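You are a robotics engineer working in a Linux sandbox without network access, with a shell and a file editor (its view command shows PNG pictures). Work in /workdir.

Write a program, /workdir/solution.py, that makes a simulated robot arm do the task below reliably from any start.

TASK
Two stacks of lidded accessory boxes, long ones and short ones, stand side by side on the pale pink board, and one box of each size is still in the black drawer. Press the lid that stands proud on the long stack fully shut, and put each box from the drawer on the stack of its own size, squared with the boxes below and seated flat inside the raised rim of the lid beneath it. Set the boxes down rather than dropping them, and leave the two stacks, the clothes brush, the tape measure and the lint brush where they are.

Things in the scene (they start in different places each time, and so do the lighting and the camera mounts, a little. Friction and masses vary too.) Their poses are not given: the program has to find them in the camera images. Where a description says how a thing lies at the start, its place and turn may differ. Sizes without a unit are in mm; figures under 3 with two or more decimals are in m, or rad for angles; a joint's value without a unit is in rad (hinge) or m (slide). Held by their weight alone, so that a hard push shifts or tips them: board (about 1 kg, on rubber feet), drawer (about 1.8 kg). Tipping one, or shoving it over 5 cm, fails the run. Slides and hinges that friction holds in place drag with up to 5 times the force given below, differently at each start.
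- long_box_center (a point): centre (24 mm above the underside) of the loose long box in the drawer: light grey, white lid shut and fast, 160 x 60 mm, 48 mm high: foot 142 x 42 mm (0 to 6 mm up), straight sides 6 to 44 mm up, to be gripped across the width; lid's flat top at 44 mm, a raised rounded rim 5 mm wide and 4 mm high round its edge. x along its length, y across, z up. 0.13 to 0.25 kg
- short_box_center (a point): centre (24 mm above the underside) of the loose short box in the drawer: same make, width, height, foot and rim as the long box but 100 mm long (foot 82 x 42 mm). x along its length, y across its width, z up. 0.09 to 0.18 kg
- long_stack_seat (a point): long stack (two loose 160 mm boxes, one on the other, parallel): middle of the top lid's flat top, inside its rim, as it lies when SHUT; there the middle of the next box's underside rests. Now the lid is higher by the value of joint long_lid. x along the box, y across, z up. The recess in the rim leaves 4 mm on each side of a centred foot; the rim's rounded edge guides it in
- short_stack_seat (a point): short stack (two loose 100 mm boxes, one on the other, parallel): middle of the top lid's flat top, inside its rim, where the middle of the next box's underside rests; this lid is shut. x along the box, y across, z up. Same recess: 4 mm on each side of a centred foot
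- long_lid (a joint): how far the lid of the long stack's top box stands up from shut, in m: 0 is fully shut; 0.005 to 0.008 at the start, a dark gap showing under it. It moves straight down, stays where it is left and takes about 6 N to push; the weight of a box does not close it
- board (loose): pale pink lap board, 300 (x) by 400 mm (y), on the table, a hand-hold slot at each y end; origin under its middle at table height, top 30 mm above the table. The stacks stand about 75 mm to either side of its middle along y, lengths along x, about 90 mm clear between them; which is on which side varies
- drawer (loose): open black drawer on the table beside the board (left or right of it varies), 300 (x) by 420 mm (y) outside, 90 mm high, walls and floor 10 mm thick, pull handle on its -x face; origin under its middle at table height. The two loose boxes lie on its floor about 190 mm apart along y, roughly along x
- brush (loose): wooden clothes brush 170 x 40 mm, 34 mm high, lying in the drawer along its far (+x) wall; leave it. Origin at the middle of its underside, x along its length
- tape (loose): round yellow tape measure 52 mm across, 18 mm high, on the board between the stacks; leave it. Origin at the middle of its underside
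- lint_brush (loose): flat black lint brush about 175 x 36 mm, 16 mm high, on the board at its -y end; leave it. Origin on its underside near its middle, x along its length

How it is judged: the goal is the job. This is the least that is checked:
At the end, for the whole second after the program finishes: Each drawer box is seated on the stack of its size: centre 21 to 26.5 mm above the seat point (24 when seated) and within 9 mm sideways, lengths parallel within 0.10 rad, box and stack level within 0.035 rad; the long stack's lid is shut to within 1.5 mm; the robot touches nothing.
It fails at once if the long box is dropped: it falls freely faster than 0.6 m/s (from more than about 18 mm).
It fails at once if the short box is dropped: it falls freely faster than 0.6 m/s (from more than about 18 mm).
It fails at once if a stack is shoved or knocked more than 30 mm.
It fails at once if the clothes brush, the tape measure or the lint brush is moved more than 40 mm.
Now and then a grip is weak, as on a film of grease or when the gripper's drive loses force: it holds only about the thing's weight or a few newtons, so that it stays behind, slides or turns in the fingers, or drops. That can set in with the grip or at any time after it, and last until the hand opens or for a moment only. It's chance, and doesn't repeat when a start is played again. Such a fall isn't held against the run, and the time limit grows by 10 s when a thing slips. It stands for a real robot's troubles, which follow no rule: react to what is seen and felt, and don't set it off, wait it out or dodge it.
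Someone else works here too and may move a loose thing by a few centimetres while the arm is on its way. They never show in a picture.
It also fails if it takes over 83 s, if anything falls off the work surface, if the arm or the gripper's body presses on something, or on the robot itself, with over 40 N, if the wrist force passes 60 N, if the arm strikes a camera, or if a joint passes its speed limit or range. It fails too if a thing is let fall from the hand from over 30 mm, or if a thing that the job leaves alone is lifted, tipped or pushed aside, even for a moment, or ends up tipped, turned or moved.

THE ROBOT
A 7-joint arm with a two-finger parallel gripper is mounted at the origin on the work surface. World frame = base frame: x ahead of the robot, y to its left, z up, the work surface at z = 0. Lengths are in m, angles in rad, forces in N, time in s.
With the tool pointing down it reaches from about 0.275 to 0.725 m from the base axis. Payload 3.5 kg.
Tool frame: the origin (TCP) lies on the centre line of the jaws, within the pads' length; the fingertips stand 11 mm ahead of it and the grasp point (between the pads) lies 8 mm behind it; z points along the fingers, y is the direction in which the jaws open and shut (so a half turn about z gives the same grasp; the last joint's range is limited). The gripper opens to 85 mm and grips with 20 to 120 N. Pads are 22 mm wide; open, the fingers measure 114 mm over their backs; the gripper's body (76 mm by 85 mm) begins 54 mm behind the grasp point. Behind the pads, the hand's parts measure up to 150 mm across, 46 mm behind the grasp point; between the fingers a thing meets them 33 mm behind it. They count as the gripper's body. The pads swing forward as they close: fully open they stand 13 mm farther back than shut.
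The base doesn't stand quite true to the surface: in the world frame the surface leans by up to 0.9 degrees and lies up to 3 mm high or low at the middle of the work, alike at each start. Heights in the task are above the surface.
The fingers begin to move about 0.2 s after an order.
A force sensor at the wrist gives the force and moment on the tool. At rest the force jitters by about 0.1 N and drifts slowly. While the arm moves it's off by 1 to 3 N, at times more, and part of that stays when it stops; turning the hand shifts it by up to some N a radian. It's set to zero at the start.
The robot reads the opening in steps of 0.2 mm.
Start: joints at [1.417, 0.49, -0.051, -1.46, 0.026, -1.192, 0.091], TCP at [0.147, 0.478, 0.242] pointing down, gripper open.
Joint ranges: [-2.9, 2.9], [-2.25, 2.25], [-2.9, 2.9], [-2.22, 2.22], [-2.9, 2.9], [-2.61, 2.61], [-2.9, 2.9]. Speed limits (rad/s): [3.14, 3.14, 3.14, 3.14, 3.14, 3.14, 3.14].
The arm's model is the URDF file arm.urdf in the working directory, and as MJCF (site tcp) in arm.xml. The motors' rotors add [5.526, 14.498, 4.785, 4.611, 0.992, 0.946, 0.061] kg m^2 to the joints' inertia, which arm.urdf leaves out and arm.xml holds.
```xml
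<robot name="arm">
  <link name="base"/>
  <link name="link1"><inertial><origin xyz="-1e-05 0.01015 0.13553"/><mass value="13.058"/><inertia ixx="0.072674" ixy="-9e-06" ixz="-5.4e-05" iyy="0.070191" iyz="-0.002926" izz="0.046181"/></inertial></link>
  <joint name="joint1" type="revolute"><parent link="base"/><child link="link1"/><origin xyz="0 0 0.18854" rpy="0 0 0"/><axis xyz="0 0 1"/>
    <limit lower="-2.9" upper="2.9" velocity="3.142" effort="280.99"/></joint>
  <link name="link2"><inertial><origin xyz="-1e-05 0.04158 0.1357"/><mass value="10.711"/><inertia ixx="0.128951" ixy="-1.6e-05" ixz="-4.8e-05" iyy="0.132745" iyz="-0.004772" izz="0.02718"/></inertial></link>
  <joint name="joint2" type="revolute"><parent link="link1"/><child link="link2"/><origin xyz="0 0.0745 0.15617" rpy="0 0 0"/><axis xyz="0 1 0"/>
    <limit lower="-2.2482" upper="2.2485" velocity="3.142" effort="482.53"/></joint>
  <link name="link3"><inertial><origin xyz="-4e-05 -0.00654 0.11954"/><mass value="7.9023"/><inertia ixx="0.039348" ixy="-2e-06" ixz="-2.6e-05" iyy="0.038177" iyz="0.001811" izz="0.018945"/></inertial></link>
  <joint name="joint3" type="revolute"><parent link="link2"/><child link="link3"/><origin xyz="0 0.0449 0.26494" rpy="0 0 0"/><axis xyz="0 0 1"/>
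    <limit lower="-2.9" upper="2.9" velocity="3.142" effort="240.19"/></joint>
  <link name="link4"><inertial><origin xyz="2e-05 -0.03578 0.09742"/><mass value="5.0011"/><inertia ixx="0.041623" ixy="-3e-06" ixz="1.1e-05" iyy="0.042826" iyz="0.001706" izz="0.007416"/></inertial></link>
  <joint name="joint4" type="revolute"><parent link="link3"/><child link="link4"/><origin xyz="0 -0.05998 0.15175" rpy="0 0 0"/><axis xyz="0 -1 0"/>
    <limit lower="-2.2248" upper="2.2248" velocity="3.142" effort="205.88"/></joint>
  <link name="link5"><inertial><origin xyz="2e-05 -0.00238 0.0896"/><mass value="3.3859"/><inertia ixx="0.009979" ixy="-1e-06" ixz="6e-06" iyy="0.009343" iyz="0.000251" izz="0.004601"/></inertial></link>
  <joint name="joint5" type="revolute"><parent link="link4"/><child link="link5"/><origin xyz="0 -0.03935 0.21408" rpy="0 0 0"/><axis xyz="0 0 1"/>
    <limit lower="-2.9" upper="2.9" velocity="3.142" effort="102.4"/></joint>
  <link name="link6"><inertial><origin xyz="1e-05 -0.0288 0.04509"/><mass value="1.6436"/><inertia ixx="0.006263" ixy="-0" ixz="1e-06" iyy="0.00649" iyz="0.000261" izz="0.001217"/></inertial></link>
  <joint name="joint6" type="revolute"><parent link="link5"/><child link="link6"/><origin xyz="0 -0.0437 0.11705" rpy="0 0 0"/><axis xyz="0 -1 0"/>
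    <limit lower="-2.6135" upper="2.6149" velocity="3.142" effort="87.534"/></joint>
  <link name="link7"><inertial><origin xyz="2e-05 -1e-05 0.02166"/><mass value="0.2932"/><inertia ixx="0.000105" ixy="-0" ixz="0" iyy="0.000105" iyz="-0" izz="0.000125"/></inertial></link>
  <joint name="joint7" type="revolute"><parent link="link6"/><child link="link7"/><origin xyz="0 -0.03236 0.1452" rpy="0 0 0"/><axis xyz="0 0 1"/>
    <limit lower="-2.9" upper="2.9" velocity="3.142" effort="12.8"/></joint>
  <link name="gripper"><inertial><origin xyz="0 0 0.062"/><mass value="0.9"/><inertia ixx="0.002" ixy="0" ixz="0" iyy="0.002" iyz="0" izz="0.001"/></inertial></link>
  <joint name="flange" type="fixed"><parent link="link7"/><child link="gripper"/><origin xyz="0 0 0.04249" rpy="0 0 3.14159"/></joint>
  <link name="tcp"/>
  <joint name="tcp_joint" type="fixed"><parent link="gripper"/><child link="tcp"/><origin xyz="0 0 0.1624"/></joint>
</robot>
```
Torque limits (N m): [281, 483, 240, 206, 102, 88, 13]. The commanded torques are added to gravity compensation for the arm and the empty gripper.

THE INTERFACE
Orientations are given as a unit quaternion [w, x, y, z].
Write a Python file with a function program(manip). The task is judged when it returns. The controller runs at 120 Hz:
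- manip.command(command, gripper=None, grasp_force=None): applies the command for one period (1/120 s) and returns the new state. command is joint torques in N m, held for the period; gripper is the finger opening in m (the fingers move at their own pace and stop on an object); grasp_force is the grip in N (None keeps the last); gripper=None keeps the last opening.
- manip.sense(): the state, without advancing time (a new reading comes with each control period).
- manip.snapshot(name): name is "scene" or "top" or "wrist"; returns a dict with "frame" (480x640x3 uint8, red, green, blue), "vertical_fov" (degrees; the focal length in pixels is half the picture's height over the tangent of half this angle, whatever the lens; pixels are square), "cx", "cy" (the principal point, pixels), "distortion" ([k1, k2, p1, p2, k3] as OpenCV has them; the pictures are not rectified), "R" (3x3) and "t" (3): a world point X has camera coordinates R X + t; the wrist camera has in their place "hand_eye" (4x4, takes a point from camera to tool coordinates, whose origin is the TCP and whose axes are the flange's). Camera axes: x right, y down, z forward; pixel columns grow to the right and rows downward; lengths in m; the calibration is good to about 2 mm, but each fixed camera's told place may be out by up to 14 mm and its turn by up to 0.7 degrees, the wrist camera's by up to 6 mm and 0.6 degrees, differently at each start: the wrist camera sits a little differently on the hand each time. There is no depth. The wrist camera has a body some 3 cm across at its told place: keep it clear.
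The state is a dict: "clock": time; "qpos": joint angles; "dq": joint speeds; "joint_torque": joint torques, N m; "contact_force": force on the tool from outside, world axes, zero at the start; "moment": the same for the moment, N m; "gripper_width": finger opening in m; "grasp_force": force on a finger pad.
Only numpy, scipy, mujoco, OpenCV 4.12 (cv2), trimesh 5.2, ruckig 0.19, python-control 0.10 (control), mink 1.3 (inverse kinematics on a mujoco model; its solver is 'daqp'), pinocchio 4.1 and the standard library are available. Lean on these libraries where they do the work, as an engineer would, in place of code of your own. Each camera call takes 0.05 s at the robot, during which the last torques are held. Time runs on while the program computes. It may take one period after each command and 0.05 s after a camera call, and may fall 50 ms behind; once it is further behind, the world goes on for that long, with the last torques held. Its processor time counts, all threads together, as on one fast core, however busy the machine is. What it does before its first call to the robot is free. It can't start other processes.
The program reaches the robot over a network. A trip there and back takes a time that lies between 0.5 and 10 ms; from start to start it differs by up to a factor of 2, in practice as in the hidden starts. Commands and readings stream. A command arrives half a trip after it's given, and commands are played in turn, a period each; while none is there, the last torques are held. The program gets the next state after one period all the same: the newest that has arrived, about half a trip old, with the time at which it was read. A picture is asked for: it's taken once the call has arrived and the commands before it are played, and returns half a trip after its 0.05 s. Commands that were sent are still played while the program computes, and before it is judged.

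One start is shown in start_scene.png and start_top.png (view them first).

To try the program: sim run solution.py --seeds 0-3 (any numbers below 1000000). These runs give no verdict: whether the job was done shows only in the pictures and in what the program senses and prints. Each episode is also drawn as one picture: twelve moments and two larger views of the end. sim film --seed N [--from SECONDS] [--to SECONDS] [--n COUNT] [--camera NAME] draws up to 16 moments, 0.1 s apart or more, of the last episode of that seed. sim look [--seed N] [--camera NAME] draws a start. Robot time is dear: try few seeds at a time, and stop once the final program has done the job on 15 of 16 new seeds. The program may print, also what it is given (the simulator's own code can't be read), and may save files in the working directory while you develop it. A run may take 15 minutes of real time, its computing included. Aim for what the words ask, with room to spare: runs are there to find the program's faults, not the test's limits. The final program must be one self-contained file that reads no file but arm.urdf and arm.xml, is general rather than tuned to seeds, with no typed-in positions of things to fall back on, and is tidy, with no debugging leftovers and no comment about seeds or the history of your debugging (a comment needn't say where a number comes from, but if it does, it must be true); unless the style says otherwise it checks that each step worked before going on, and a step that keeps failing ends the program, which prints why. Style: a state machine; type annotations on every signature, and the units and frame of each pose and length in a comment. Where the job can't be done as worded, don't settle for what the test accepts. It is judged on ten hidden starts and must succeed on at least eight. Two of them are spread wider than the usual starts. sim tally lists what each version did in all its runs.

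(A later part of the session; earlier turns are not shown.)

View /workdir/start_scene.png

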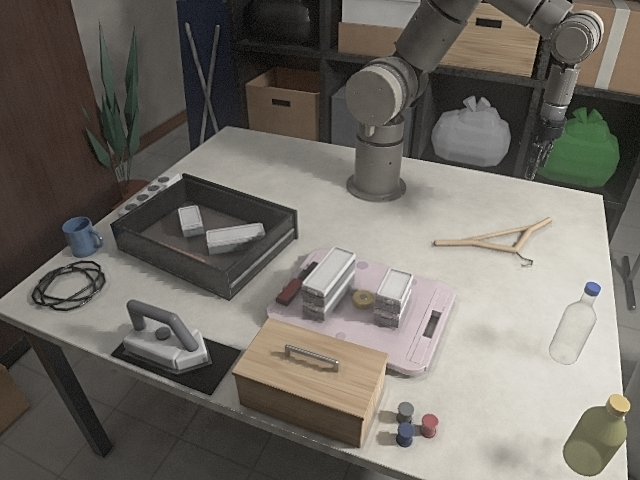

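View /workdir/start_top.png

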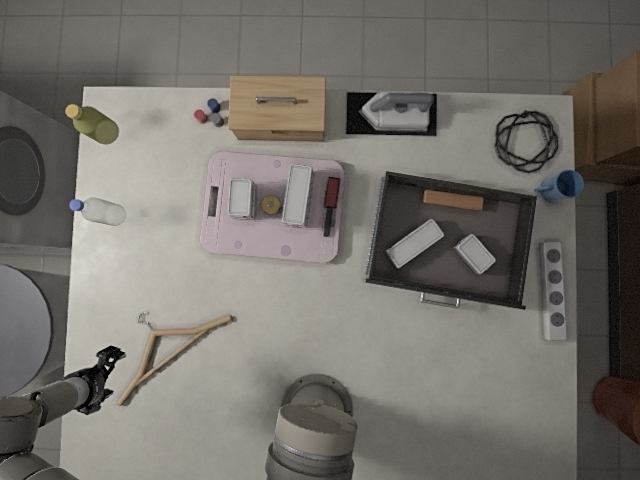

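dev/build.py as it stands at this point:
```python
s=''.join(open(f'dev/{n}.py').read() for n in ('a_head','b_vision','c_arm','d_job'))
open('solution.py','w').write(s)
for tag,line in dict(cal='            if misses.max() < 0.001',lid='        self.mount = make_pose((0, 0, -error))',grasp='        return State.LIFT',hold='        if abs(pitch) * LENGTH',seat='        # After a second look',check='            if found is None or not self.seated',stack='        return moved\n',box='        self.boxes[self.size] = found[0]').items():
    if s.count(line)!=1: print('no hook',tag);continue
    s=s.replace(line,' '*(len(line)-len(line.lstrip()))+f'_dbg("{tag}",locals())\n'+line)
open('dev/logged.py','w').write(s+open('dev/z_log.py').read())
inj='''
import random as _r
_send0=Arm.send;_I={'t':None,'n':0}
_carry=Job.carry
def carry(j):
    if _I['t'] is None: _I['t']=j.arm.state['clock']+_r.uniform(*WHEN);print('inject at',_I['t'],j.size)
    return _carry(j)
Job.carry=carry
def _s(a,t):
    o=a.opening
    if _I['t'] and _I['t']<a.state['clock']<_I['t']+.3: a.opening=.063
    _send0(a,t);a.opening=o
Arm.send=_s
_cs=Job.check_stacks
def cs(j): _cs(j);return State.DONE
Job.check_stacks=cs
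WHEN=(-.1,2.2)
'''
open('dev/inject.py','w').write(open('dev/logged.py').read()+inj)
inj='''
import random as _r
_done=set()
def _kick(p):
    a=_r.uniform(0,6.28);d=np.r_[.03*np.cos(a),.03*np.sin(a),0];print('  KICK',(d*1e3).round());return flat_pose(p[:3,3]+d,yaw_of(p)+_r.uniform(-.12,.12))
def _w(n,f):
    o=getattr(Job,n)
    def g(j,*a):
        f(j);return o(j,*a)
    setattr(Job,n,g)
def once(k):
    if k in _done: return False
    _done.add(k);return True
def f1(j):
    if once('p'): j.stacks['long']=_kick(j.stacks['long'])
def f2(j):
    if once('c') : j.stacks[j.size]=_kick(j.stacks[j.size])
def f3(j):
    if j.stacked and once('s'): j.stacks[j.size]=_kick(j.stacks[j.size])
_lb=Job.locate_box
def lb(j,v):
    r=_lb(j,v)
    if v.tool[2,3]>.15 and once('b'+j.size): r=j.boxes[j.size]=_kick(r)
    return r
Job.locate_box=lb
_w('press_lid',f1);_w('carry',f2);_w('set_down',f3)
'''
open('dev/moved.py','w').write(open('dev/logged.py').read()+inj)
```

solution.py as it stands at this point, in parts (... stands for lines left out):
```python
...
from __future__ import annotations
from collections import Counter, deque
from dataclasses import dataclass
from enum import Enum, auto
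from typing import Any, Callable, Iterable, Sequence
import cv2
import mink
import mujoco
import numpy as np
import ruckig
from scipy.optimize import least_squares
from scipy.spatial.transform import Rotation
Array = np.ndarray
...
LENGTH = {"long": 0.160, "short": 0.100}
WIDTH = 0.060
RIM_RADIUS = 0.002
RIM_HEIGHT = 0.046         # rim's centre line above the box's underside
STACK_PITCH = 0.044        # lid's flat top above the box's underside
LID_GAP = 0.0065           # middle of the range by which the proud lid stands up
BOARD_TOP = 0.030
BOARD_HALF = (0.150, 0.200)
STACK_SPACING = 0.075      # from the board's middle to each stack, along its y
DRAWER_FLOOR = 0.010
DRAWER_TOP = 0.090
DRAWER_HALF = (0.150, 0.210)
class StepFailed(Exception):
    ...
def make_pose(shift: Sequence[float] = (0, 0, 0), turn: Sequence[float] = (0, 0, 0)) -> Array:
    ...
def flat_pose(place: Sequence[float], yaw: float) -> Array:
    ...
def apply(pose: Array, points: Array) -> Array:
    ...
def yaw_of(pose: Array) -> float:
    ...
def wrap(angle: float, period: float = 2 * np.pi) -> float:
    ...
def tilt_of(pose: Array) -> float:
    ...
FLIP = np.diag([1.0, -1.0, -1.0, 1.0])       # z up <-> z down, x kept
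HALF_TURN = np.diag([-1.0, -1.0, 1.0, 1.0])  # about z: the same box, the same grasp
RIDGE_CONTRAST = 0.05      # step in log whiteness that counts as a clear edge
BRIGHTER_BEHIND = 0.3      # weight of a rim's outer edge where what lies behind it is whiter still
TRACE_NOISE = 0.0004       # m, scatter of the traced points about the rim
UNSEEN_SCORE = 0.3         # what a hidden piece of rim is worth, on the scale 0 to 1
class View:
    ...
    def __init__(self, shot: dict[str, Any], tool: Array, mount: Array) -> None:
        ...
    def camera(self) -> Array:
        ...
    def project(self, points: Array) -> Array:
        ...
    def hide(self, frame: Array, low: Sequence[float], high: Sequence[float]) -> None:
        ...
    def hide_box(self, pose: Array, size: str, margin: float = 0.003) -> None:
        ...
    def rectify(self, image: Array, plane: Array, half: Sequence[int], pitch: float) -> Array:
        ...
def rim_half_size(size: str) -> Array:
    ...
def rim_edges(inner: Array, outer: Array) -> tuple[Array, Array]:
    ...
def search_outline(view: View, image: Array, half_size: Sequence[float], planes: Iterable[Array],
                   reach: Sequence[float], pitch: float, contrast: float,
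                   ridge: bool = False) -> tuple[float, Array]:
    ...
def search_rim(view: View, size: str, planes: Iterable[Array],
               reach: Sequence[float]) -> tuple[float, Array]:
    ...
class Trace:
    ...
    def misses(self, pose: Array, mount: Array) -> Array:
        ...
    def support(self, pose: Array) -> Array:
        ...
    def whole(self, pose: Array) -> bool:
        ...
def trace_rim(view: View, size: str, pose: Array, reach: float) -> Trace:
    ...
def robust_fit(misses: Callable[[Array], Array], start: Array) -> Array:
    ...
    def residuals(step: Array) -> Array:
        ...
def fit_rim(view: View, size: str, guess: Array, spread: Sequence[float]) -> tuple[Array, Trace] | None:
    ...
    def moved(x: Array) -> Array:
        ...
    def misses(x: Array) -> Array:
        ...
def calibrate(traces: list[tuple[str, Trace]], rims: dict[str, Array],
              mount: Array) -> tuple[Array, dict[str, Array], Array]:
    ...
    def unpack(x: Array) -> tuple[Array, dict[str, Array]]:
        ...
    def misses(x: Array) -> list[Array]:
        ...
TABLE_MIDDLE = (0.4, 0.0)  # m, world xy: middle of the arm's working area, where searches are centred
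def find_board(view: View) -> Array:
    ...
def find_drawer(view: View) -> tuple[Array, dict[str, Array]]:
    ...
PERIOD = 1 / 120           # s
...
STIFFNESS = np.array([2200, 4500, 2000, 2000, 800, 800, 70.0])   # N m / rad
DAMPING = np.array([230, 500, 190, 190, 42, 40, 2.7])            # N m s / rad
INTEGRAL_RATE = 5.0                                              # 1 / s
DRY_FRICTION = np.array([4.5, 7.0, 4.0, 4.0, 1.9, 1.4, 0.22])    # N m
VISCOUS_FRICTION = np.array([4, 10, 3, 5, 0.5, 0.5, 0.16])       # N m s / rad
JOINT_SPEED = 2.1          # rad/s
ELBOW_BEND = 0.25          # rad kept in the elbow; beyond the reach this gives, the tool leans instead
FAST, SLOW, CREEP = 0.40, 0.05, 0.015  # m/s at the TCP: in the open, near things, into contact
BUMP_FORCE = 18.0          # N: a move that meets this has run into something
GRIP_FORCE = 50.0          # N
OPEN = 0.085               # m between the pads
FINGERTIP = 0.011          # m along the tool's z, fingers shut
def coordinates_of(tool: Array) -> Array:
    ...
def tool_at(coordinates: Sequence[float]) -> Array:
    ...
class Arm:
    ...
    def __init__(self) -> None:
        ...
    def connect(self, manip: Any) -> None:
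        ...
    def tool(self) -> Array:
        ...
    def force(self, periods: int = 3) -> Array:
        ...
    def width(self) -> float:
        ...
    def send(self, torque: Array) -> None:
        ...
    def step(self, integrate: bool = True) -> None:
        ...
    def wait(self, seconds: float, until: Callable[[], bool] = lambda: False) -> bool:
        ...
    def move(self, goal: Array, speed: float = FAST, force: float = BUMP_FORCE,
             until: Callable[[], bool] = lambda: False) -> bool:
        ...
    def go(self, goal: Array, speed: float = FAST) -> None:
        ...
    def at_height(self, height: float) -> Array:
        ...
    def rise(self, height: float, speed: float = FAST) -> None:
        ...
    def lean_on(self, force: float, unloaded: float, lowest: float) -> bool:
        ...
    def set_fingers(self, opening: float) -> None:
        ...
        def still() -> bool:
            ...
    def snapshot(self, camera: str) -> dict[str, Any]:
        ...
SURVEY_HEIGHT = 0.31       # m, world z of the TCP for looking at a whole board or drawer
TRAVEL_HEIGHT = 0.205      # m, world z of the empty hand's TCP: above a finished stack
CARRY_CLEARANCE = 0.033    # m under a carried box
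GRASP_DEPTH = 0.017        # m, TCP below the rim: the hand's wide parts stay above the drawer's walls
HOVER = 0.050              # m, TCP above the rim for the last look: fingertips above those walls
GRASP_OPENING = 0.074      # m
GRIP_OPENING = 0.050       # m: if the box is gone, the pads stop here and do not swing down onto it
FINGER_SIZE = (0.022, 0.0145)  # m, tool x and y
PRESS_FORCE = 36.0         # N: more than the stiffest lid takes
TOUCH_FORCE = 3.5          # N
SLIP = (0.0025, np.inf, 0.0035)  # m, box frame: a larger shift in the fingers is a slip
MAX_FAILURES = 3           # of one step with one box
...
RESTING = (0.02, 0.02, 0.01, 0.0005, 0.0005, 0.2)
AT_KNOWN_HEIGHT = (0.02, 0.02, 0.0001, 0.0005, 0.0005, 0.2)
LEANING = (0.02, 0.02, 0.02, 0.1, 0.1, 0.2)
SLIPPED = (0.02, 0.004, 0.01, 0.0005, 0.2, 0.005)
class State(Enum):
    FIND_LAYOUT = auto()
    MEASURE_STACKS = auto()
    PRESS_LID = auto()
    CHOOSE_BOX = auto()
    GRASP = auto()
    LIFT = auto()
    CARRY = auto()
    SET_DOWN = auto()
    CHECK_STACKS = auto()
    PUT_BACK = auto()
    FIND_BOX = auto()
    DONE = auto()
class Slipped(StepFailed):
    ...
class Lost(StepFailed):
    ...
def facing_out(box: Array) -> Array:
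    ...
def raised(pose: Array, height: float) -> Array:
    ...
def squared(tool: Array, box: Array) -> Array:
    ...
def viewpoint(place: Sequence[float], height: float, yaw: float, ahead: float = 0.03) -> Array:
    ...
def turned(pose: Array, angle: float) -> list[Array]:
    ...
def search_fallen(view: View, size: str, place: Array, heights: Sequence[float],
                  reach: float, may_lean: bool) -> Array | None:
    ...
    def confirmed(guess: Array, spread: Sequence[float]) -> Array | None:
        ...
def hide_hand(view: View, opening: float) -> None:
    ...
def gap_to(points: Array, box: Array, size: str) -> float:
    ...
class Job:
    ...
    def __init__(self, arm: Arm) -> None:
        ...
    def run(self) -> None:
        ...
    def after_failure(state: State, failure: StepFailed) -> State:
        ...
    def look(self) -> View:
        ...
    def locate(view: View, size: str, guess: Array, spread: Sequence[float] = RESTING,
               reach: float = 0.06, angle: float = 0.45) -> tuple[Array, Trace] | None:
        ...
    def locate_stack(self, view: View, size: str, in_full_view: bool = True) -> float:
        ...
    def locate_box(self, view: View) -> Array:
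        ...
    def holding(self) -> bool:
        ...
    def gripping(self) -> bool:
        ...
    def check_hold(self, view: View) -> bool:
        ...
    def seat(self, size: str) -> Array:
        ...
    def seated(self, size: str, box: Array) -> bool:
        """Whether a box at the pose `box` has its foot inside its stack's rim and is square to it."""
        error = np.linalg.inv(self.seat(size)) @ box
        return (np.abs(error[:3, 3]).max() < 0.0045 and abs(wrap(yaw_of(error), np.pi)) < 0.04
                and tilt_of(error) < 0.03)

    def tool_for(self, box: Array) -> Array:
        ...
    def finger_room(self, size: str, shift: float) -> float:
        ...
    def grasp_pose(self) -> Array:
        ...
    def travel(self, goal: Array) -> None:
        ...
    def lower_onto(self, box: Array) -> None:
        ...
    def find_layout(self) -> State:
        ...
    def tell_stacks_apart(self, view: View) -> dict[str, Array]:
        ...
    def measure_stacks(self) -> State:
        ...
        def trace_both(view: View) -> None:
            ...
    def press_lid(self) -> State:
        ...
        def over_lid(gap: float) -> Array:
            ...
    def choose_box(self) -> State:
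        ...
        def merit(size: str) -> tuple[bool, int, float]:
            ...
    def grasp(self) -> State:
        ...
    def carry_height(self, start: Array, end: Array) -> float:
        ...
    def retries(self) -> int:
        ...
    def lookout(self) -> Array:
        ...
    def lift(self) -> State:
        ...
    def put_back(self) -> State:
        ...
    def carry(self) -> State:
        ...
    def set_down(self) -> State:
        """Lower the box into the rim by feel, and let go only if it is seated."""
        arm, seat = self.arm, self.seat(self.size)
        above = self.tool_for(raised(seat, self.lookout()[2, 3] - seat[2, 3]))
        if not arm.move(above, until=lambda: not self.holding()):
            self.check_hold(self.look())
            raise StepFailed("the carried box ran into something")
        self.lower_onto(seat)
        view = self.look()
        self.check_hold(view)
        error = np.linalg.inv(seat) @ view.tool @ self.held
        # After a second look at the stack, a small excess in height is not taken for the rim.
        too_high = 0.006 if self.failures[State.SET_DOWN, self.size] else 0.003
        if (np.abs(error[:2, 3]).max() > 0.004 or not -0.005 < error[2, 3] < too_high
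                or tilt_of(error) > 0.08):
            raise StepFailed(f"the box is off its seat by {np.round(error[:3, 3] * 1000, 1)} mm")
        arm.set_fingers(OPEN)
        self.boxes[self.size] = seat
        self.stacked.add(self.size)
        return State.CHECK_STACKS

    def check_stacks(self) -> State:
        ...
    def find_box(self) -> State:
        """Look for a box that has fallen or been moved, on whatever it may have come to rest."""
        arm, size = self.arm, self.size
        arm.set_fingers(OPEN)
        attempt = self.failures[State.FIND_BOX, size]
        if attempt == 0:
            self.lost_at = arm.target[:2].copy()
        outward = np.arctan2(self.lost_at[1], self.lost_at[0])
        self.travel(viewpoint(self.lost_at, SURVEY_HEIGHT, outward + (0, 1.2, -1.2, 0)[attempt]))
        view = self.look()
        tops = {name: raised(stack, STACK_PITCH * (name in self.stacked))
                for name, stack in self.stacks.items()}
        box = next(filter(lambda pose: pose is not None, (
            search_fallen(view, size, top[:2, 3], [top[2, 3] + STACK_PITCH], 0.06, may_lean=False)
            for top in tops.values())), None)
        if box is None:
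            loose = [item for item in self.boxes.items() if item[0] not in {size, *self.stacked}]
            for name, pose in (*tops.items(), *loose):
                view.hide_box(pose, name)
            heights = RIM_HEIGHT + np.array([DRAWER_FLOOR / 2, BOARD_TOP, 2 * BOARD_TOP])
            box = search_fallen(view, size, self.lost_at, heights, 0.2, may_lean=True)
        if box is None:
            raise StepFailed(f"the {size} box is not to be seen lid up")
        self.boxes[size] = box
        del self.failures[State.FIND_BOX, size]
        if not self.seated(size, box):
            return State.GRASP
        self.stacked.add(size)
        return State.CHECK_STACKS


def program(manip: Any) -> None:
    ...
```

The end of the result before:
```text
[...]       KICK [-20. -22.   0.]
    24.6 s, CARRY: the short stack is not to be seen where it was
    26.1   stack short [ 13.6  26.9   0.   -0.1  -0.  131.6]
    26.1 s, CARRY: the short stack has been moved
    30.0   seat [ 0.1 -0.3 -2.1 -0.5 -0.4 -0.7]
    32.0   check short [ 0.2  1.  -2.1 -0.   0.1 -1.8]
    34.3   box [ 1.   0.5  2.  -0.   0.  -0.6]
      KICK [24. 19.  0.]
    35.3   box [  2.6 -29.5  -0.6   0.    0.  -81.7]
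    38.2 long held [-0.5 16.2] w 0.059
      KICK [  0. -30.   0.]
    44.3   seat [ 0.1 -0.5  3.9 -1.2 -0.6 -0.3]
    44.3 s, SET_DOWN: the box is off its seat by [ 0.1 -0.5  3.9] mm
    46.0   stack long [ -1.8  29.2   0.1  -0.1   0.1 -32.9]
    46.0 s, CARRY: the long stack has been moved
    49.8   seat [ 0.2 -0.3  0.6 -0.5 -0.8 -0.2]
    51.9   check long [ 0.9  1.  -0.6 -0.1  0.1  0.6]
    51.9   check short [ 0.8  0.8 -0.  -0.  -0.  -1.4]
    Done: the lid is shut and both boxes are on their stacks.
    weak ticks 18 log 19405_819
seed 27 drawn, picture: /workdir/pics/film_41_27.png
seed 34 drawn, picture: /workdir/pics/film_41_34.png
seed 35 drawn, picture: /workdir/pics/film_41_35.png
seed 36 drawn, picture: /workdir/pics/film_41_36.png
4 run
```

```bash
cd /workdir; python3 - <<'E'
def sub(s,a,b):
    assert s.count(a)==1,a
    return s.replace(a,b)
s=open('dev/d_job.py').read()
s=sub(s,"        if not self.seated(size, box):","        if self.failures[State.CHECK_STACKS, size] or not self.seated(size, box):")
s=sub(s,"""        return (np.abs(error[:3, 3]).max() < 0.0045 and abs(wrap(yaw_of(error), np.pi)) < 0.04
                and tilt_of(error) < 0.03)""","""        return (np.abs(error[:2, 3]).max() < 0.0045 and -0.005 < error[2, 3] < 0.003
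                and abs(wrap(yaw_of(error), np.pi)) < 0.04)""")
s=sub(s,"else 0.003\n","else 0.0027\n")
open('dev/d_job.py','w').write(s)
E
python3 dev/build.py; sed -i "s/^_w('press_lid',f1);_w('carry',f2);/_done|={'blong','bshort'};/" dev/moved.py; sed -i 's/else 0.0027/else 0.006/' dev/moved.py; sim run dev/moved.py --seeds 27,35; cat solution.py | sed -n '/^# -* job/,$p'; awk 'length>105' solution.py | wc -l
```

```text
seed 27: ran (56.7 s, 0.86 s of it while the program computed)
  peaks (forces smoothed over 0.04 s; joint_speed as a share of its limit): {'wrist_N': 37.48, 'joint_speed': 0.57}
  printed:
    7.8 cal [-1.1599 -4.048   0.    ] [0.31 0.31 0.22 0.33 0.31 0.15 0.25 0.36]
    13.6 lid travel 6.7 zerr 3.4 long-short -0.1
    15.6   box [-7.9 -8.9  1.3 -0.  -0.  26.6]
    18.8 long held [ 0.1 15.4] w 0.059
    22.4   stack long [-0.3 -1.2 -0.  -0.   0.  16.4]
    24.4   seat [ 0.4 -0.3  1.9 -0.3 -1.2 -0.1]
    26.4   check long [ 0.1  0.5 -0.  -0.   0.1 -7. ]
    28.8   box [-8.5  8.6 -1.6 -0.   0.1  9.4]
    31.9 short held [ 0.1 15.6] w 0.059
      KICK [15. 26.  0.]
    38.2   seat [ 0.2  0.1  2.4  0.  -0.6  0.5]
    40.3   check long [ 0.2  0.9 -0.5 -0.1  0.1 -3.9]
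    40.3   check short [0.6 1.1 4.4 0.  0.  1.6]
    40.3 s, CHECK_STACKS: the short box is not seated on its stack
    45.4 short held [-0.3 15.6] w 0.059
    47.5 s, CARRY: the short stack is not to be seen where it was
    48.9   stack short [-20.  -22.5  -0.   -0.   -0.   52.9]
    48.9 s, CARRY: the short stack has been moved
    53.2   seat [ 0.3  0.  -2.3 -0.1 -0.8  0.7]
    55.3   check long [ 0.1  1.3 -0.7 -0.1  0.  -3.2]
    55.3   check short [ 1.2  0.9  0.5 -0.  -0.  -1.2]
    Done: the lid is shut and both boxes are on their stacks.
    weak ticks 23 log 19662_166
seed 35: ran (41.59 s, 0.63 s of it while the program computed)
  peaks (forces smoothed over 0.04 s; joint_speed as a share of its limit): {'wrist_N': 36.34, 'joint_speed': 0.57}
  printed:
    7.9 cal [ 3.5496 -2.1976  0.    ] [0.28 0.3  0.22 0.28 0.2  0.15 0.27 0.44]
    13.7 lid travel 5.8 zerr 5.4 long-short 0.2
    15.6   box [ 1.   2.8  0.8  0.   0.  11.7]
    18.8 long held [-0.2 14.7] w 0.059
    24.5   seat [ 0.1  0.1 -0.1  0.3 -0.3 -0.5]
    26.5   check long [ 0.   1.   0.6 -0.   0.1 -5.5]
    28.7   box [ 0.5  0.2 -1.2  0.   0.  -6.1]
    31.8 short held [ 0.9 15. ] w 0.059
      KICK [29. -9.  0.]
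    38.1   seat [ 0.4 -0.   2.6  0.5 -1.2 -0.9]
    40.2   check long [-0.   1.6 -0.5 -0.1  0.1 -6.3]
    40.2   check short [ -3.3   0.3   2.3  -0.1  -0.1 -17.2]
    Done: the lid is shut and both boxes are on their stacks.
    weak ticks 19 log 19628_165
seed 27 drawn, picture: /workdir/pics/film_43_27.png
seed 35 drawn, picture: /workdir/pics/film_43_35.png
2 run
# ------------------------------------------------------------------------------------------ job

SURVEY_HEIGHT = 0.31       # m, world z of the TCP for looking at a whole board or drawer
TRAVEL_HEIGHT = 0.205      # m, world z of the empty hand's TCP: above a finished stack
CARRY_CLEARANCE = 0.033    # m under a carried box
GRASP_DEPTH = 0.017        # m, TCP below the rim: the hand's wide parts stay above the drawer's walls
HOVER = 0.050              # m, TCP above the rim for the last look: fingertips above those walls
GRASP_OPENING = 0.074      # m
GRIP_OPENING = 0.050       # m: if the box is gone, the pads stop here and do not swing down onto it
FINGER_SIZE = (0.022, 0.0145)  # m, tool x and y
PRESS_FORCE = 36.0         # N: more than the stiffest lid takes
TOUCH_FORCE = 3.5          # N
SLIP = (0.0025, np.inf, 0.0035)  # m, box frame: a larger shift in the fingers is a slip
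MAX_FAILURES = 3           # of one step with one box

# How far a pose may stray from what is expected: m along and rad about the box's x, y, z.
RESTING = (0.02, 0.02, 0.01, 0.0005, 0.0005, 0.2)
AT_KNOWN_HEIGHT = (0.02, 0.02, 0.0001, 0.0005, 0.0005, 0.2)
LEANING = (0.02, 0.02, 0.02, 0.1, 0.1, 0.2)
SLIPPED = (0.02, 0.004, 0.01, 0.0005, 0.2, 0.005)


class State(Enum):
    FIND_LAYOUT = auto()
    MEASURE_STACKS = auto()
    PRESS_LID = auto()
    CHOOSE_BOX = auto()
    GRASP = auto()
    LIFT = auto()
    CARRY = auto()
    SET_DOWN = auto()
    CHECK_STACKS = auto()
    PUT_BACK = auto()
    FIND_BOX = auto()
    DONE = auto()


class Slipped(StepFailed):
    """The box has moved in the fingers."""


class Lost(StepFailed):
    """The box is not where it was thought to be."""


def facing_out(box: Array) -> Array:
    """The same box with its x axis pointing away from the base rather than towards it."""
    return box if box[:2, 0] @ box[:2, 3] >= 0 else box @ HALF_TURN


def raised(pose: Array, height: float) -> Array:
    """`pose` moved up by `height` (m, world z)."""
    return make_pose((0, 0, height)) @ pose


def squared(tool: Array, box: Array) -> Array:
    """Pose in the tool frame of the box at `box`, once the pads have centred and squared it."""
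    x, _, z = apply(np.linalg.inv(tool), box[:3, 3])
    return make_pose((x, 0, z)) @ FLIP


def viewpoint(place: Sequence[float], height: float, yaw: float, ahead: float = 0.03) -> Array:
    """Tool pose at `height` (m, world) that has `place` (m, world xy) `ahead` m along its x axis.

    It is drawn in towards the base where the arm would otherwise be stretched straight.
    """
    xy = np.array(place[:2]) - ahead * np.array([np.cos(yaw), np.sin(yaw)])
    radius = np.linalg.norm(xy)
    xy *= np.clip(radius, 0.3, np.sqrt(0.725 ** 2 - height ** 2)) / radius
    return flat_pose((*xy, height), yaw) @ FLIP


def turned(pose: Array, angle: float) -> list[Array]:
    """`pose` turned about its z axis by up to +-`angle` (rad), in steps fine enough for a search."""
    steps = round(angle / 0.035)
    return [pose @ make_pose(turn=(0, 0, 0.035 * i)) for i in range(-steps, steps + 1)]


def search_fallen(view: View, size: str, place: Array, heights: Sequence[float],
                  reach: float, may_lean: bool) -> Array | None:
    """Pose of a box lying lid up within `reach` (m) of `place` (m, world xy).

    Its rim is looked for near `heights` (m, world z).
    """
    def confirmed(guess: Array, spread: Sequence[float]) -> Array | None:
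        found = fit_rim(view, size, guess, spread)
        sure = found is not None and found[1].whole(found[0]) and abs(found[0] - guess)[2, 3] < 0.018
        return found[0] if sure else None

    planes = [plane for z in heights for plane in turned(flat_pose((*place, z), 0), np.pi / 2)]
    score, guess = search_rim(view, size, planes, (reach, reach))
    level = confirmed(guess, RESTING)
    if not may_lean or score < 0.45 or (level is not None and score > 0.65):
        return level
    ray = guess[:3, 3] - view.camera[:3, 3]
    planes = [make_pose(ray * dz / ray[2]) @ guess @ make_pose(turn=(roll, pitch, yaw))
              for dz in (-0.012, 0, 0.012) for roll in np.linspace(-0.4, 0.4, 5)
              for pitch in np.linspace(-0.45, 0.45, 7) for yaw in np.linspace(-0.12, 0.12, 5)]
    leaning = confirmed(search_rim(view, size, planes, (0.025, 0.015))[1], LEANING)
    return leaning if leaning is not None and 0.12 < tilt_of(leaning) < 0.55 else level


def hide_hand(view: View, opening: float) -> None:
    """Mask the fingers, `opening` m apart, and the palm; the blocks are m in the tool frame."""
    if abs(opening - WIDTH) > 0.006:  # fingers on a box do not hide its rim
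        for side in (1, -1):
            view.hide(view.tool, (-0.013, side * opening / 2, -0.06),
                      (0.013, side * (opening / 2 + 0.025), 0.003))
    view.hide(view.tool, (-0.04, -0.085, -0.1), (0.014, 0.085, -0.055))


def gap_to(points: Array, box: Array, size: str) -> float:
    """Least level distance (m) from world `points` (m) to the outline of the box at `box`."""
    outside = np.abs(apply(np.linalg.inv(box), points)[:, :2]) - (LENGTH[size] / 2, WIDTH / 2)
    return float(np.linalg.norm(np.maximum(outside, 0), axis=1).min())


class Job:
    """The state machine. Each state's method does one step, checks it and names the next state."""

    def __init__(self, arm: Arm) -> None:
        self.arm = arm
        self.mount: Array | None = None     # wrist camera in the tool frame
        self.board = np.eye(4)              # rough pose of the board's top
        self.drawer = np.eye(4)             # rough pose of the drawer's top
        self.stacks: dict[str, Array] = {}  # pose of each stack as it stood, two boxes high
        self.boxes: dict[str, Array] = {}   # pose where each drawer box last rested
        self.stacked: set[str] = set()
        self.size = "long"                  # the box being worked on
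        self.held = np.eye(4)               # that box in the tool frame
        self.proud_lid: float | None = None  # m, world z of the long stack's lid when first touched
        self.lost_at = np.zeros(2)          # m, world xy of the hand when a box went missing
        self.failures: Counter[tuple[State, str]] = Counter()

    def run(self) -> None:
        """Run the steps until the job is done or one of them keeps failing."""
        state = State.FIND_LAYOUT
        while state is not State.DONE:
            try:
                state = getattr(self, state.name.lower())()
            except StepFailed as failure:
                print(f"{self.arm.state['clock']:.1f} s, {state.name}: {failure}")
                self.failures[state, self.size] += 1
                if self.failures[state, self.size] > MAX_FAILURES:
                    print(f"Giving up: {state.name} keeps failing.")
                    return
                if not isinstance(failure, Slipped):
                    self.arm.wait(0.2)
                state = self.after_failure(state, failure)
        print("Done: the lid is shut and both boxes are on their stacks.")

    @staticmethod
    def after_failure(state: State, failure: StepFailed) -> State:
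        """The state that puts a failure right."""
        if isinstance(failure, Lost):
            return State.FIND_BOX
        if state is State.LIFT:
            return State.PUT_BACK
        return {State.SET_DOWN: State.CARRY, State.GRASP: State.CHOOSE_BOX}.get(state, state)

    # -- seeing

    def look(self) -> View:
        """A wrist camera view with the hand masked out."""
        shot = self.arm.snapshot("wrist")
        if self.mount is None:
            self.mount = np.array(shot["hand_eye"])
        view = View(shot, self.arm.tool(), self.mount)
        hide_hand(view, self.arm.width)
        return view

    @staticmethod
    def locate(view: View, size: str, guess: Array, spread: Sequence[float] = RESTING,
               reach: float = 0.06, angle: float = 0.45) -> tuple[Array, Trace] | None:
        """Pose and trace of a rim within `reach` (m) and `angle` (rad) of `guess`, if one is seen."""
        return fit_rim(view, size, search_rim(view, size, turned(guess, angle), (reach, reach))[1], spread)

    def locate_stack(self, view: View, size: str, in_full_view: bool = True) -> float:
        """Update the stack's pose; how far (m) it is from where it was."""
        before = self.stacks[size]
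        found = (self.locate(view, size, before, AT_KNOWN_HEIGHT) if in_full_view
                 else fit_rim(view, size, before, AT_KNOWN_HEIGHT))
        if found is None:
            raise StepFailed(f"the {size} stack is not to be seen where it was")
        shift, turn = (found[0] - before)[:2, 3], wrap(yaw_of(found[0]) - yaw_of(before))
        moved = float(np.linalg.norm(shift) + abs(turn) * LENGTH[size] / 2)
        weight = 1.0 if moved > 0.0045 else 0.25  # one view is less exact than those before it
        self.stacks[size] = flat_pose(before[:3, 3] + weight * np.r_[shift, 0],
                                      yaw_of(before) + weight * turn)
        return moved

    def locate_box(self, view: View) -> Array:
        """Update and return the pose of the box being worked on."""
        box = self.boxes[self.size]
        found = self.locate(view, self.size, box, LEANING if tilt_of(box) > 0.05 else RESTING, 0.08, 0.6)
        if found is None:
            raise Lost(f"the {self.size} box is not where it was")
        self.boxes[self.size] = found[0]
        return found[0]

    def holding(self) -> bool:
        """Whether the fingers are a box's width apart."""
        return abs(self.arm.width - WIDTH) < 0.006

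    def gripping(self) -> bool:
        """Whether the pads also press on the box with most of the force ordered."""
        return self.holding() and self.arm.state["grasp_force"] > 0.7 * GRIP_FORCE

    def check_hold(self, view: View) -> bool:
        """Update `held` from the view; whether the box is where it was in the fingers."""
        if not self.holding():
            raise Lost(f"the {self.size} box has slipped out of the fingers")
        expected = view.tool @ self.held
        found = fit_rim(view, self.size, expected, RESTING)
        if found is not None and np.all(np.abs(np.linalg.inv(expected) @ found[0])[:3, 3] < SLIP):
            return True
        planes = [expected @ make_pose((0, 0, -drop), (0, pitch, 0))
                  for drop in np.arange(-0.012, 0.03, 0.004) for pitch in np.arange(-0.6, 0.61, 0.06)]
        found = fit_rim(view, self.size, search_rim(view, self.size, planes, (0.02, 0.003))[1], SLIPPED)
        if found is None:
            raise Slipped(f"the {self.size} box cannot be made out in the fingers")
        # The reading is surest halfway from the fingers to the box's near end, and least sure in pitch.
        pivot = make_pose((LENGTH[self.size] / 4, 0, 0))
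        change = np.linalg.inv(expected @ pivot) @ found[0] @ pivot
        shift, pitch = change[:3, 3] * (1, 0, 1), np.arcsin(change[0, 2])  # m, rad; box frame
        if abs(pitch) * LENGTH[self.size] / 2 < 0.005:
            pitch = 0.0
            if np.all(np.abs(shift) < SLIP):
                return True
        self.held = self.held @ pivot @ make_pose(shift, (0, pitch, 0)) @ np.linalg.inv(pivot)
        return False

    # -- planning

    def seat(self, size: str) -> Array:
        """Pose of a box seated on the stack of that size."""
        return raised(facing_out(self.stacks[size]), STACK_PITCH)

    def seated(self, size: str, box: Array) -> bool:
        """Whether a box at the pose `box` has its foot inside its stack's rim and is square to it."""
        error = np.linalg.inv(self.seat(size)) @ box
        return (np.abs(error[:2, 3]).max() < 0.0045 and -0.005 < error[2, 3] < 0.003
                and abs(wrap(yaw_of(error), np.pi)) < 0.04)

    def tool_for(self, box: Array) -> Array:
        """Tool pose that puts the held box at the pose `box`, as nearly as the hand may lean."""
        coordinates = coordinates_of(box @ np.linalg.inv(self.held))
        coordinates[4:] *= min(1.0, 0.4 / max(np.linalg.norm(coordinates[4:]), 1e-9))
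        tool = tool_at(coordinates)
        return make_pose((box - tool @ self.held)[:3, 3]) @ tool

    def finger_room(self, size: str, shift: float) -> float:
        """Room (m) around the open fingers for a grasp `shift` m from the box's middle along its x."""
        x, y = np.meshgrid(shift + np.linspace(-0.5, 0.5, 5) * FINGER_SIZE[0],
                           np.outer((1, -1), GRASP_OPENING / 2 + np.linspace(0, FINGER_SIZE[1], 3)))
        points = apply(self.boxes[size], np.c_[x.ravel(), y.ravel(), np.zeros(x.size)])
        neighbours = [*self.stacks.items(), *(item for item in self.boxes.items() if item[0] != size)]
< truncated lines 304-313 >
...ers beside the {self.size} box")
        return self.boxes[self.size] @ make_pose((shift, 0, -GRASP_DEPTH)) @ FLIP

    def travel(self, goal: Array) -> None:
        """Take the empty hand up, across and down to the pose `goal`."""
        self.arm.rise(TRAVEL_HEIGHT)
        self.arm.go(raised(goal, max(TRAVEL_HEIGHT - goal[2, 3], 0)))
        if goal[2, 3] < TRAVEL_HEIGHT:
            self.arm.go(goal)

    def lower_onto(self, box: Array) -> None:
        """Lower the held box until it rests, which should be at the pose `box`."""
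        arm, tool = self.arm, self.tool_for(box)
        # Stages: begun only from this high above the rest (m), down to this (m), speed, stop force.
        for begin, end, speed, force in ((0.05, 0.03, FAST, 8.0), (0.009, 0.007, SLOW, 2 * TOUCH_FORCE),
                                         (-0.007, -0.007, CREEP, TOUCH_FORCE)):
            if arm.target[2] > tool[2, 3] + begin:
                if not arm.move(raised(tool, end), speed, force, until=lambda: not self.holding()):
                    return
                arm.wait(0.05)

    # -- states

    def find_layout(self) -> State:
        """Find the board, the drawer and its boxes with the top camera."""
        shot = self.arm.snapshot("top")
        to_camera = make_pose(shot["t"])
        to_camera[:3, :3] = shot["R"]
        view = View(shot, np.eye(4), np.linalg.inv(to_camera))
        self.board = find_board(view)
        self.drawer, self.boxes = find_drawer(view)
        self.arm.rise(SURVEY_HEIGHT - 0.02)
        return State.MEASURE_STACKS

    def tell_stacks_apart(self, view: View) -> dict[str, Array]:
        """Rough poses of the two stacks on the board."""
        shut = STACK_PITCH + RIM_HEIGHT  # m above the board
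        layouts = [{size: search_rim(
            view, size, turned(self.board @ make_pose((0, sign * side * STACK_SPACING, shut + gap)), 0.4),
            (0.09, 0.07)) for size, sign, gap in (("long", 1, LID_GAP), ("short", -1, 0))}
            for side in (1, -1)]
        best = max(layouts, key=lambda layout: layout["long"][0] * layout["short"][0])
        return {size: pose for size, (_, pose) in best.items()}

    def measure_stacks(self) -> State:
        """Look at the stacks from four poses of the hand; fit them and the camera's mount."""
        traces: list[tuple[str, Trace]] = []

        def trace_both(view: View) -> None:
            for size in LENGTH:
                found = self.locate(view, size, rims[size], reach=0.02, angle=0.07)
                if found is not None:
                    rims[size] = found[0]
                    traces.append((size, found[1]))

        outward = np.arctan2(self.board[1, 3], self.board[0, 3])
        self.travel(viewpoint(self.board[:2, 3], SURVEY_HEIGHT, outward))
        view = self.look()
        rims = self.tell_stacks_apart(view)
        trace_both(view)
        if len(traces) < 2:
            raise StepFailed("the two stacks are not to be seen on the board")
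        for turn in (1.3, -1.3):
            self.travel(viewpoint((rims["long"] + rims["short"])[:2, 3] / 2, SURVEY_HEIGHT, outward + turn))
            trace_both(self.look())
        self.travel(viewpoint(rims["long"][:2, 3], TRAVEL_HEIGHT, yaw_of(facing_out(rims["long"])), 0))
        trace_both(self.look())
        while True:
            views = Counter(size for size, _ in traces)
            if len(traces) < 6 or min(views[size] for size in LENGTH) < 2:
                raise StepFailed("too few views of the stacks agree")
            mount, rims, misses = calibrate(traces, rims, self.mount)
            if misses.max() < 0.001:
                break
            del traces[misses.argmax()]
        if np.abs(mount - self.mount)[:3, 3].max() > 0.012:
            raise StepFailed("the views of the stacks put the camera too far from its told place")
        self.mount, self.stacks = mount, rims
        return State.PRESS_LID

    def press_lid(self) -> State:
        """Press the middle of the long stack's lid with shut fingertips until it will go no further."""
        arm = self.arm
        lid_to_tcp = FINGERTIP - (RIM_HEIGHT - STACK_PITCH)  # m, TCP above the rim when touching

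        def over_lid(gap: float) -> Array:
            return raised(facing_out(self.stacks["long"]), lid_to_tcp + gap) @ FLIP

        arm.opening = OPEN
        stack = facing_out(self.stacks["long"])
        self.travel(viewpoint(stack[:2, 3], TRAVEL_HEIGHT, yaw_of(stack), 0))
        self.locate_stack(self.look(), "long")
        arm.opening = 0.0
        arm.go(over_lid(0.012), 0.12)
        arm.set_fingers(0.0)
        arm.wait(0.1)
        unloaded = arm.force(12)[2]
        if arm.move(over_lid(-0.012), CREEP, TOUCH_FORCE):
            raise StepFailed("the fingers did not meet the lid")
        touched = arm.tool()[2, 3]
        if self.proud_lid is None:
            self.proud_lid = touched
        force = PRESS_FORCE + 3.0 * min(self.failures[State.PRESS_LID, self.size], 2)
        firm = arm.lean_on(force, unloaded, touched - 0.014)
        arm.lean_on(TOUCH_FORCE, unloaded, touched - 0.014)
        shut = arm.tool()[2, 3]
        arm.rise(shut + 0.02)
        arm.opening = OPEN
        arm.rise(TRAVEL_HEIGHT)
        arm.set_fingers(OPEN)
        if not firm or self.proud_lid - shut < 0.003:
            raise StepFailed(f"the lid went down only {(self.proud_lid - shut) * 1000:.1f} mm")

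        # The lid's height as felt, against its height as seen, tells the camera's place along z.
        self.stacks["long"][2, 3] -= self.proud_lid - shut
        if self.locate_stack(self.look(), "long") > 0.012:
            self.stacks["long"][2, 3] += self.proud_lid - shut
            raise StepFailed("the stack was not under the fingers")
        error = shut - lid_to_tcp - self.stacks["long"][2, 3]
        self.mount = make_pose((0, 0, -error)) @ self.mount
        self.stacks = {size: raised(pose, error) for size, pose in self.stacks.items()}
        return State.CHOOSE_BOX

    def choose_box(self) -> State:
        """Fill the stack far from the drawer first, unless its box is hemmed in by the other."""
        def merit(size: str) -> tuple[bool, int, float]:
            return (self.finger_room(size, 0) > 0.003, -(self.failures[State.GRASP, size] // 2),
                    np.linalg.norm((self.stacks[size] - self.drawer)[:2, 3]))

        waiting = [size for size in LENGTH if size not in self.stacked]
        if not waiting:
            return State.DONE
        self.size = max(waiting, key=merit)
        return State.GRASP

    def grasp(self) -> State:
        """Look at the box from above and again from just over it, then grip it across its width."""
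        arm, size = self.arm, self.size
        box = self.boxes[size] = facing_out(self.boxes[size])
        arm.opening = GRASP_OPENING
        height = max(TRAVEL_HEIGHT, box[2, 3] + 0.08)
        if np.linalg.norm(arm.target[:2] - box[:2, 3]) > 0.04 or arm.target[2] > height:
            self.travel(viewpoint(box[:2, 3], height, yaw_of(box), ahead=0))
            view = self.look()
            self.locate_box(view)
            for other in set(LENGTH) - {size} - self.stacked:
                found = self.locate(view, other, self.boxes[other])
                self.boxes[other] = self.boxes[other] if found is None else found[0]
        for _ in range(3):
            planned = self.grasp_pose()
            arm.go(planned @ make_pose((0, 0, -GRASP_DEPTH - HOVER)))
            box = self.locate_box(self.look())
            if np.abs(self.grasp_pose() - planned)[:2, 3].max() < 0.004:
                break
        if not arm.move(self.grasp_pose(), SLOW, 2 * TOUCH_FORCE):
            arm.rise(height)
            raise StepFailed(f"the fingers met something beside the {size} box")
        arm.set_fingers(GRIP_OPENING)

        view = self.look()
        found = fit_rim(view, size, view.tool @ squared(view.tool, box), RESTING) if self.holding() else None
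        if found is None:
            arm.set_fingers(GRASP_OPENING)
            arm.rise(height)
            raise StepFailed(f"the fingers did not close on the {size} box where they should")
        self.boxes[size], self.held = found[0], squared(view.tool, found[0])
        return State.LIFT

    def carry_height(self, start: Array, end: Array) -> float:
        """World z (m) of a box's rim that clears everything between two poses."""
        path = np.linspace(start[:2, 3], end[:2, 3], 30)
        tops = [pose[2, 3] + STACK_PITCH * (size in self.stacked
                                            and np.linalg.norm(path - pose[:2, 3], axis=1).min() < 0.2)
                for size, pose in self.stacks.items()]
        return max(tops) + RIM_RADIUS + CARRY_CLEARANCE + RIM_HEIGHT

    def retries(self) -> int:
        """How often bringing this box to its seat has failed."""
        return self.failures[State.CARRY, self.size] + self.failures[State.SET_DOWN, self.size]

    def lookout(self) -> Array:
        """Pose of the carried box from which the camera sees past it to its stack.

        At first that is over the stack with only its end showing, since a box that falls there
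        can be picked up again. After a failure it is beside the stack, with all of it showing.
        """
        seat, extra = self.seat(self.size), 0.005 * self.retries()  # m farther aside and higher
        side = np.copysign(0.1 + extra, (np.linalg.inv(seat) @ self.drawer)[1, 3])
        pose = seat @ make_pose((-0.035, side, 0) if extra else (-LENGTH[self.size] / 4, 0, 0))
        pose[2, 3] = self.carry_height(self.boxes[self.size], pose) + extra
        return pose

    def lift(self) -> State:
        """Lift the box a little and then to carrying height, and see each time that it came along."""
        box = self.boxes[self.size]
        for rise in (0.010, self.lookout()[2, 3] - box[2, 3]):
            lifted = self.arm.move(self.tool_for(raised(box, rise)), 0.25, until=lambda: not self.gripping())
            if not self.check_hold(self.look()):
                raise Slipped(f"the {self.size} box slips in the fingers")
            if not (lifted and self.gripping()):
                raise Slipped(f"the grip on the {self.size} box is weak, or the box is caught")
        return State.CARRY

    def put_back(self) -> State:
        """Set a badly held box down where it came from, to grip it afresh."""
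        box = self.boxes[self.size]
        self.lower_onto(box)
        self.arm.set_fingers(GRASP_OPENING)
        self.arm.rise(box[2, 3] + HOVER)
        return State.GRASP

    def carry(self) -> State:
        """Bring the box to its stack and measure both there."""
        lookout = self.tool_for(self.lookout())
        self.arm.rise(lookout[2, 3])
        if not self.arm.move(lookout, until=lambda: not self.holding()) and self.holding():
            raise StepFailed("the carried box ran into something")
        view = self.look()
        if not self.check_hold(view):
            print(f"The {self.size} box has moved in the fingers; allowing for it.")
        view.hide_box(view.tool @ self.held, self.size)
        in_full_view = self.retries() > 0
        if self.locate_stack(view, self.size, in_full_view) > (0.015 if in_full_view else 0.0045):
            raise StepFailed(f"the {self.size} stack has been moved")
        return State.SET_DOWN

    def set_down(self) -> State:
        """Lower the box into the rim by feel, and let go only if it is seated."""
        arm, seat = self.arm, self.seat(self.size)
        above = self.tool_for(raised(seat, self.lookout()[2, 3] - seat[2, 3]))
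        if not arm.move(above, until=lambda: not self.holding()):
            self.check_hold(self.look())
            raise StepFailed("the carried box ran into something")
        self.lower_onto(seat)
        view = self.look()
        self.check_hold(view)
        error = np.linalg.inv(seat) @ view.tool @ self.held
        # After a second look at the stack, a small excess in height is not taken for the rim.
        too_high = 0.006 if self.failures[State.SET_DOWN, self.size] else 0.0027
        if (np.abs(error[:2, 3]).max() > 0.004 or not -0.005 < error[2, 3] < too_high
                or tilt_of(error) > 0.08):
            raise StepFailed(f"the box is off its seat by {np.round(error[:3, 3] * 1000, 1)} mm")
        arm.set_fingers(OPEN)
        self.boxes[self.size] = seat
        self.stacked.add(self.size)
        return State.CHECK_STACKS

    def check_stacks(self) -> State:
        """See that each box put down so far lies squarely in the rim below it."""
        self.arm.rise(self.seat(self.size)[2, 3] + 0.03)
        seats = [self.seat(size) for size in self.stacked]
        self.arm.go(viewpoint(np.mean(seats, axis=0)[:2, 3], 0.21 + 0.05 * len(seats), yaw_of(seats[0])))
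        view = self.look()
        for size in sorted(self.stacked):
            found = self.locate(view, size, self.seat(size))
            if found is None or not self.seated(size, found[0]):
                self.size = size
                self.stacked.remove(size)
                raise Lost(f"the {size} box is not seated on its stack")
        return State.CHOOSE_BOX

    def find_box(self) -> State:
        """Look for a box that has fallen or been moved, on whatever it may have come to rest."""
        arm, size = self.arm, self.size
        arm.set_fingers(OPEN)
        attempt = self.failures[State.FIND_BOX, size]
        if attempt == 0:
            self.lost_at = arm.target[:2].copy()
        outward = np.arctan2(self.lost_at[1], self.lost_at[0])
        self.travel(viewpoint(self.lost_at, SURVEY_HEIGHT, outward + (0, 1.2, -1.2, 0)[attempt]))
        view = self.look()
        tops = {name: raised(stack, STACK_PITCH * (name in self.stacked))
                for name, stack in self.stacks.items()}
        box = next(filter(lambda pose: pose is not None, (
            search_fallen(view, size, top[:2, 3], [top[2, 3] + STACK_PITCH], 0.06, may_lean=False)
            for top in tops.values())), None)
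        if box is None:
            loose = [item for item in self.boxes.items() if item[0] not in {size, *self.stacked}]
            for name, pose in (*tops.items(), *loose):
                view.hide_box(pose, name)
            heights = RIM_HEIGHT + np.array([DRAWER_FLOOR / 2, BOARD_TOP, 2 * BOARD_TOP])
            box = search_fallen(view, size, self.lost_at, heights, 0.2, may_lean=True)
        if box is None:
            raise StepFailed(f"the {size} box is not to be seen lid up")
        self.boxes[size] = box
        del self.failures[State.FIND_BOX, size]
        if self.failures[State.CHECK_STACKS, size] or not self.seated(size, box):
            return State.GRASP
        self.stacked.add(size)
        return State.CHECK_STACKS


def program(manip: Any) -> None:
    """Entry point."""
    arm = Arm()
    arm.connect(manip)
    Job(arm).run()
5
```

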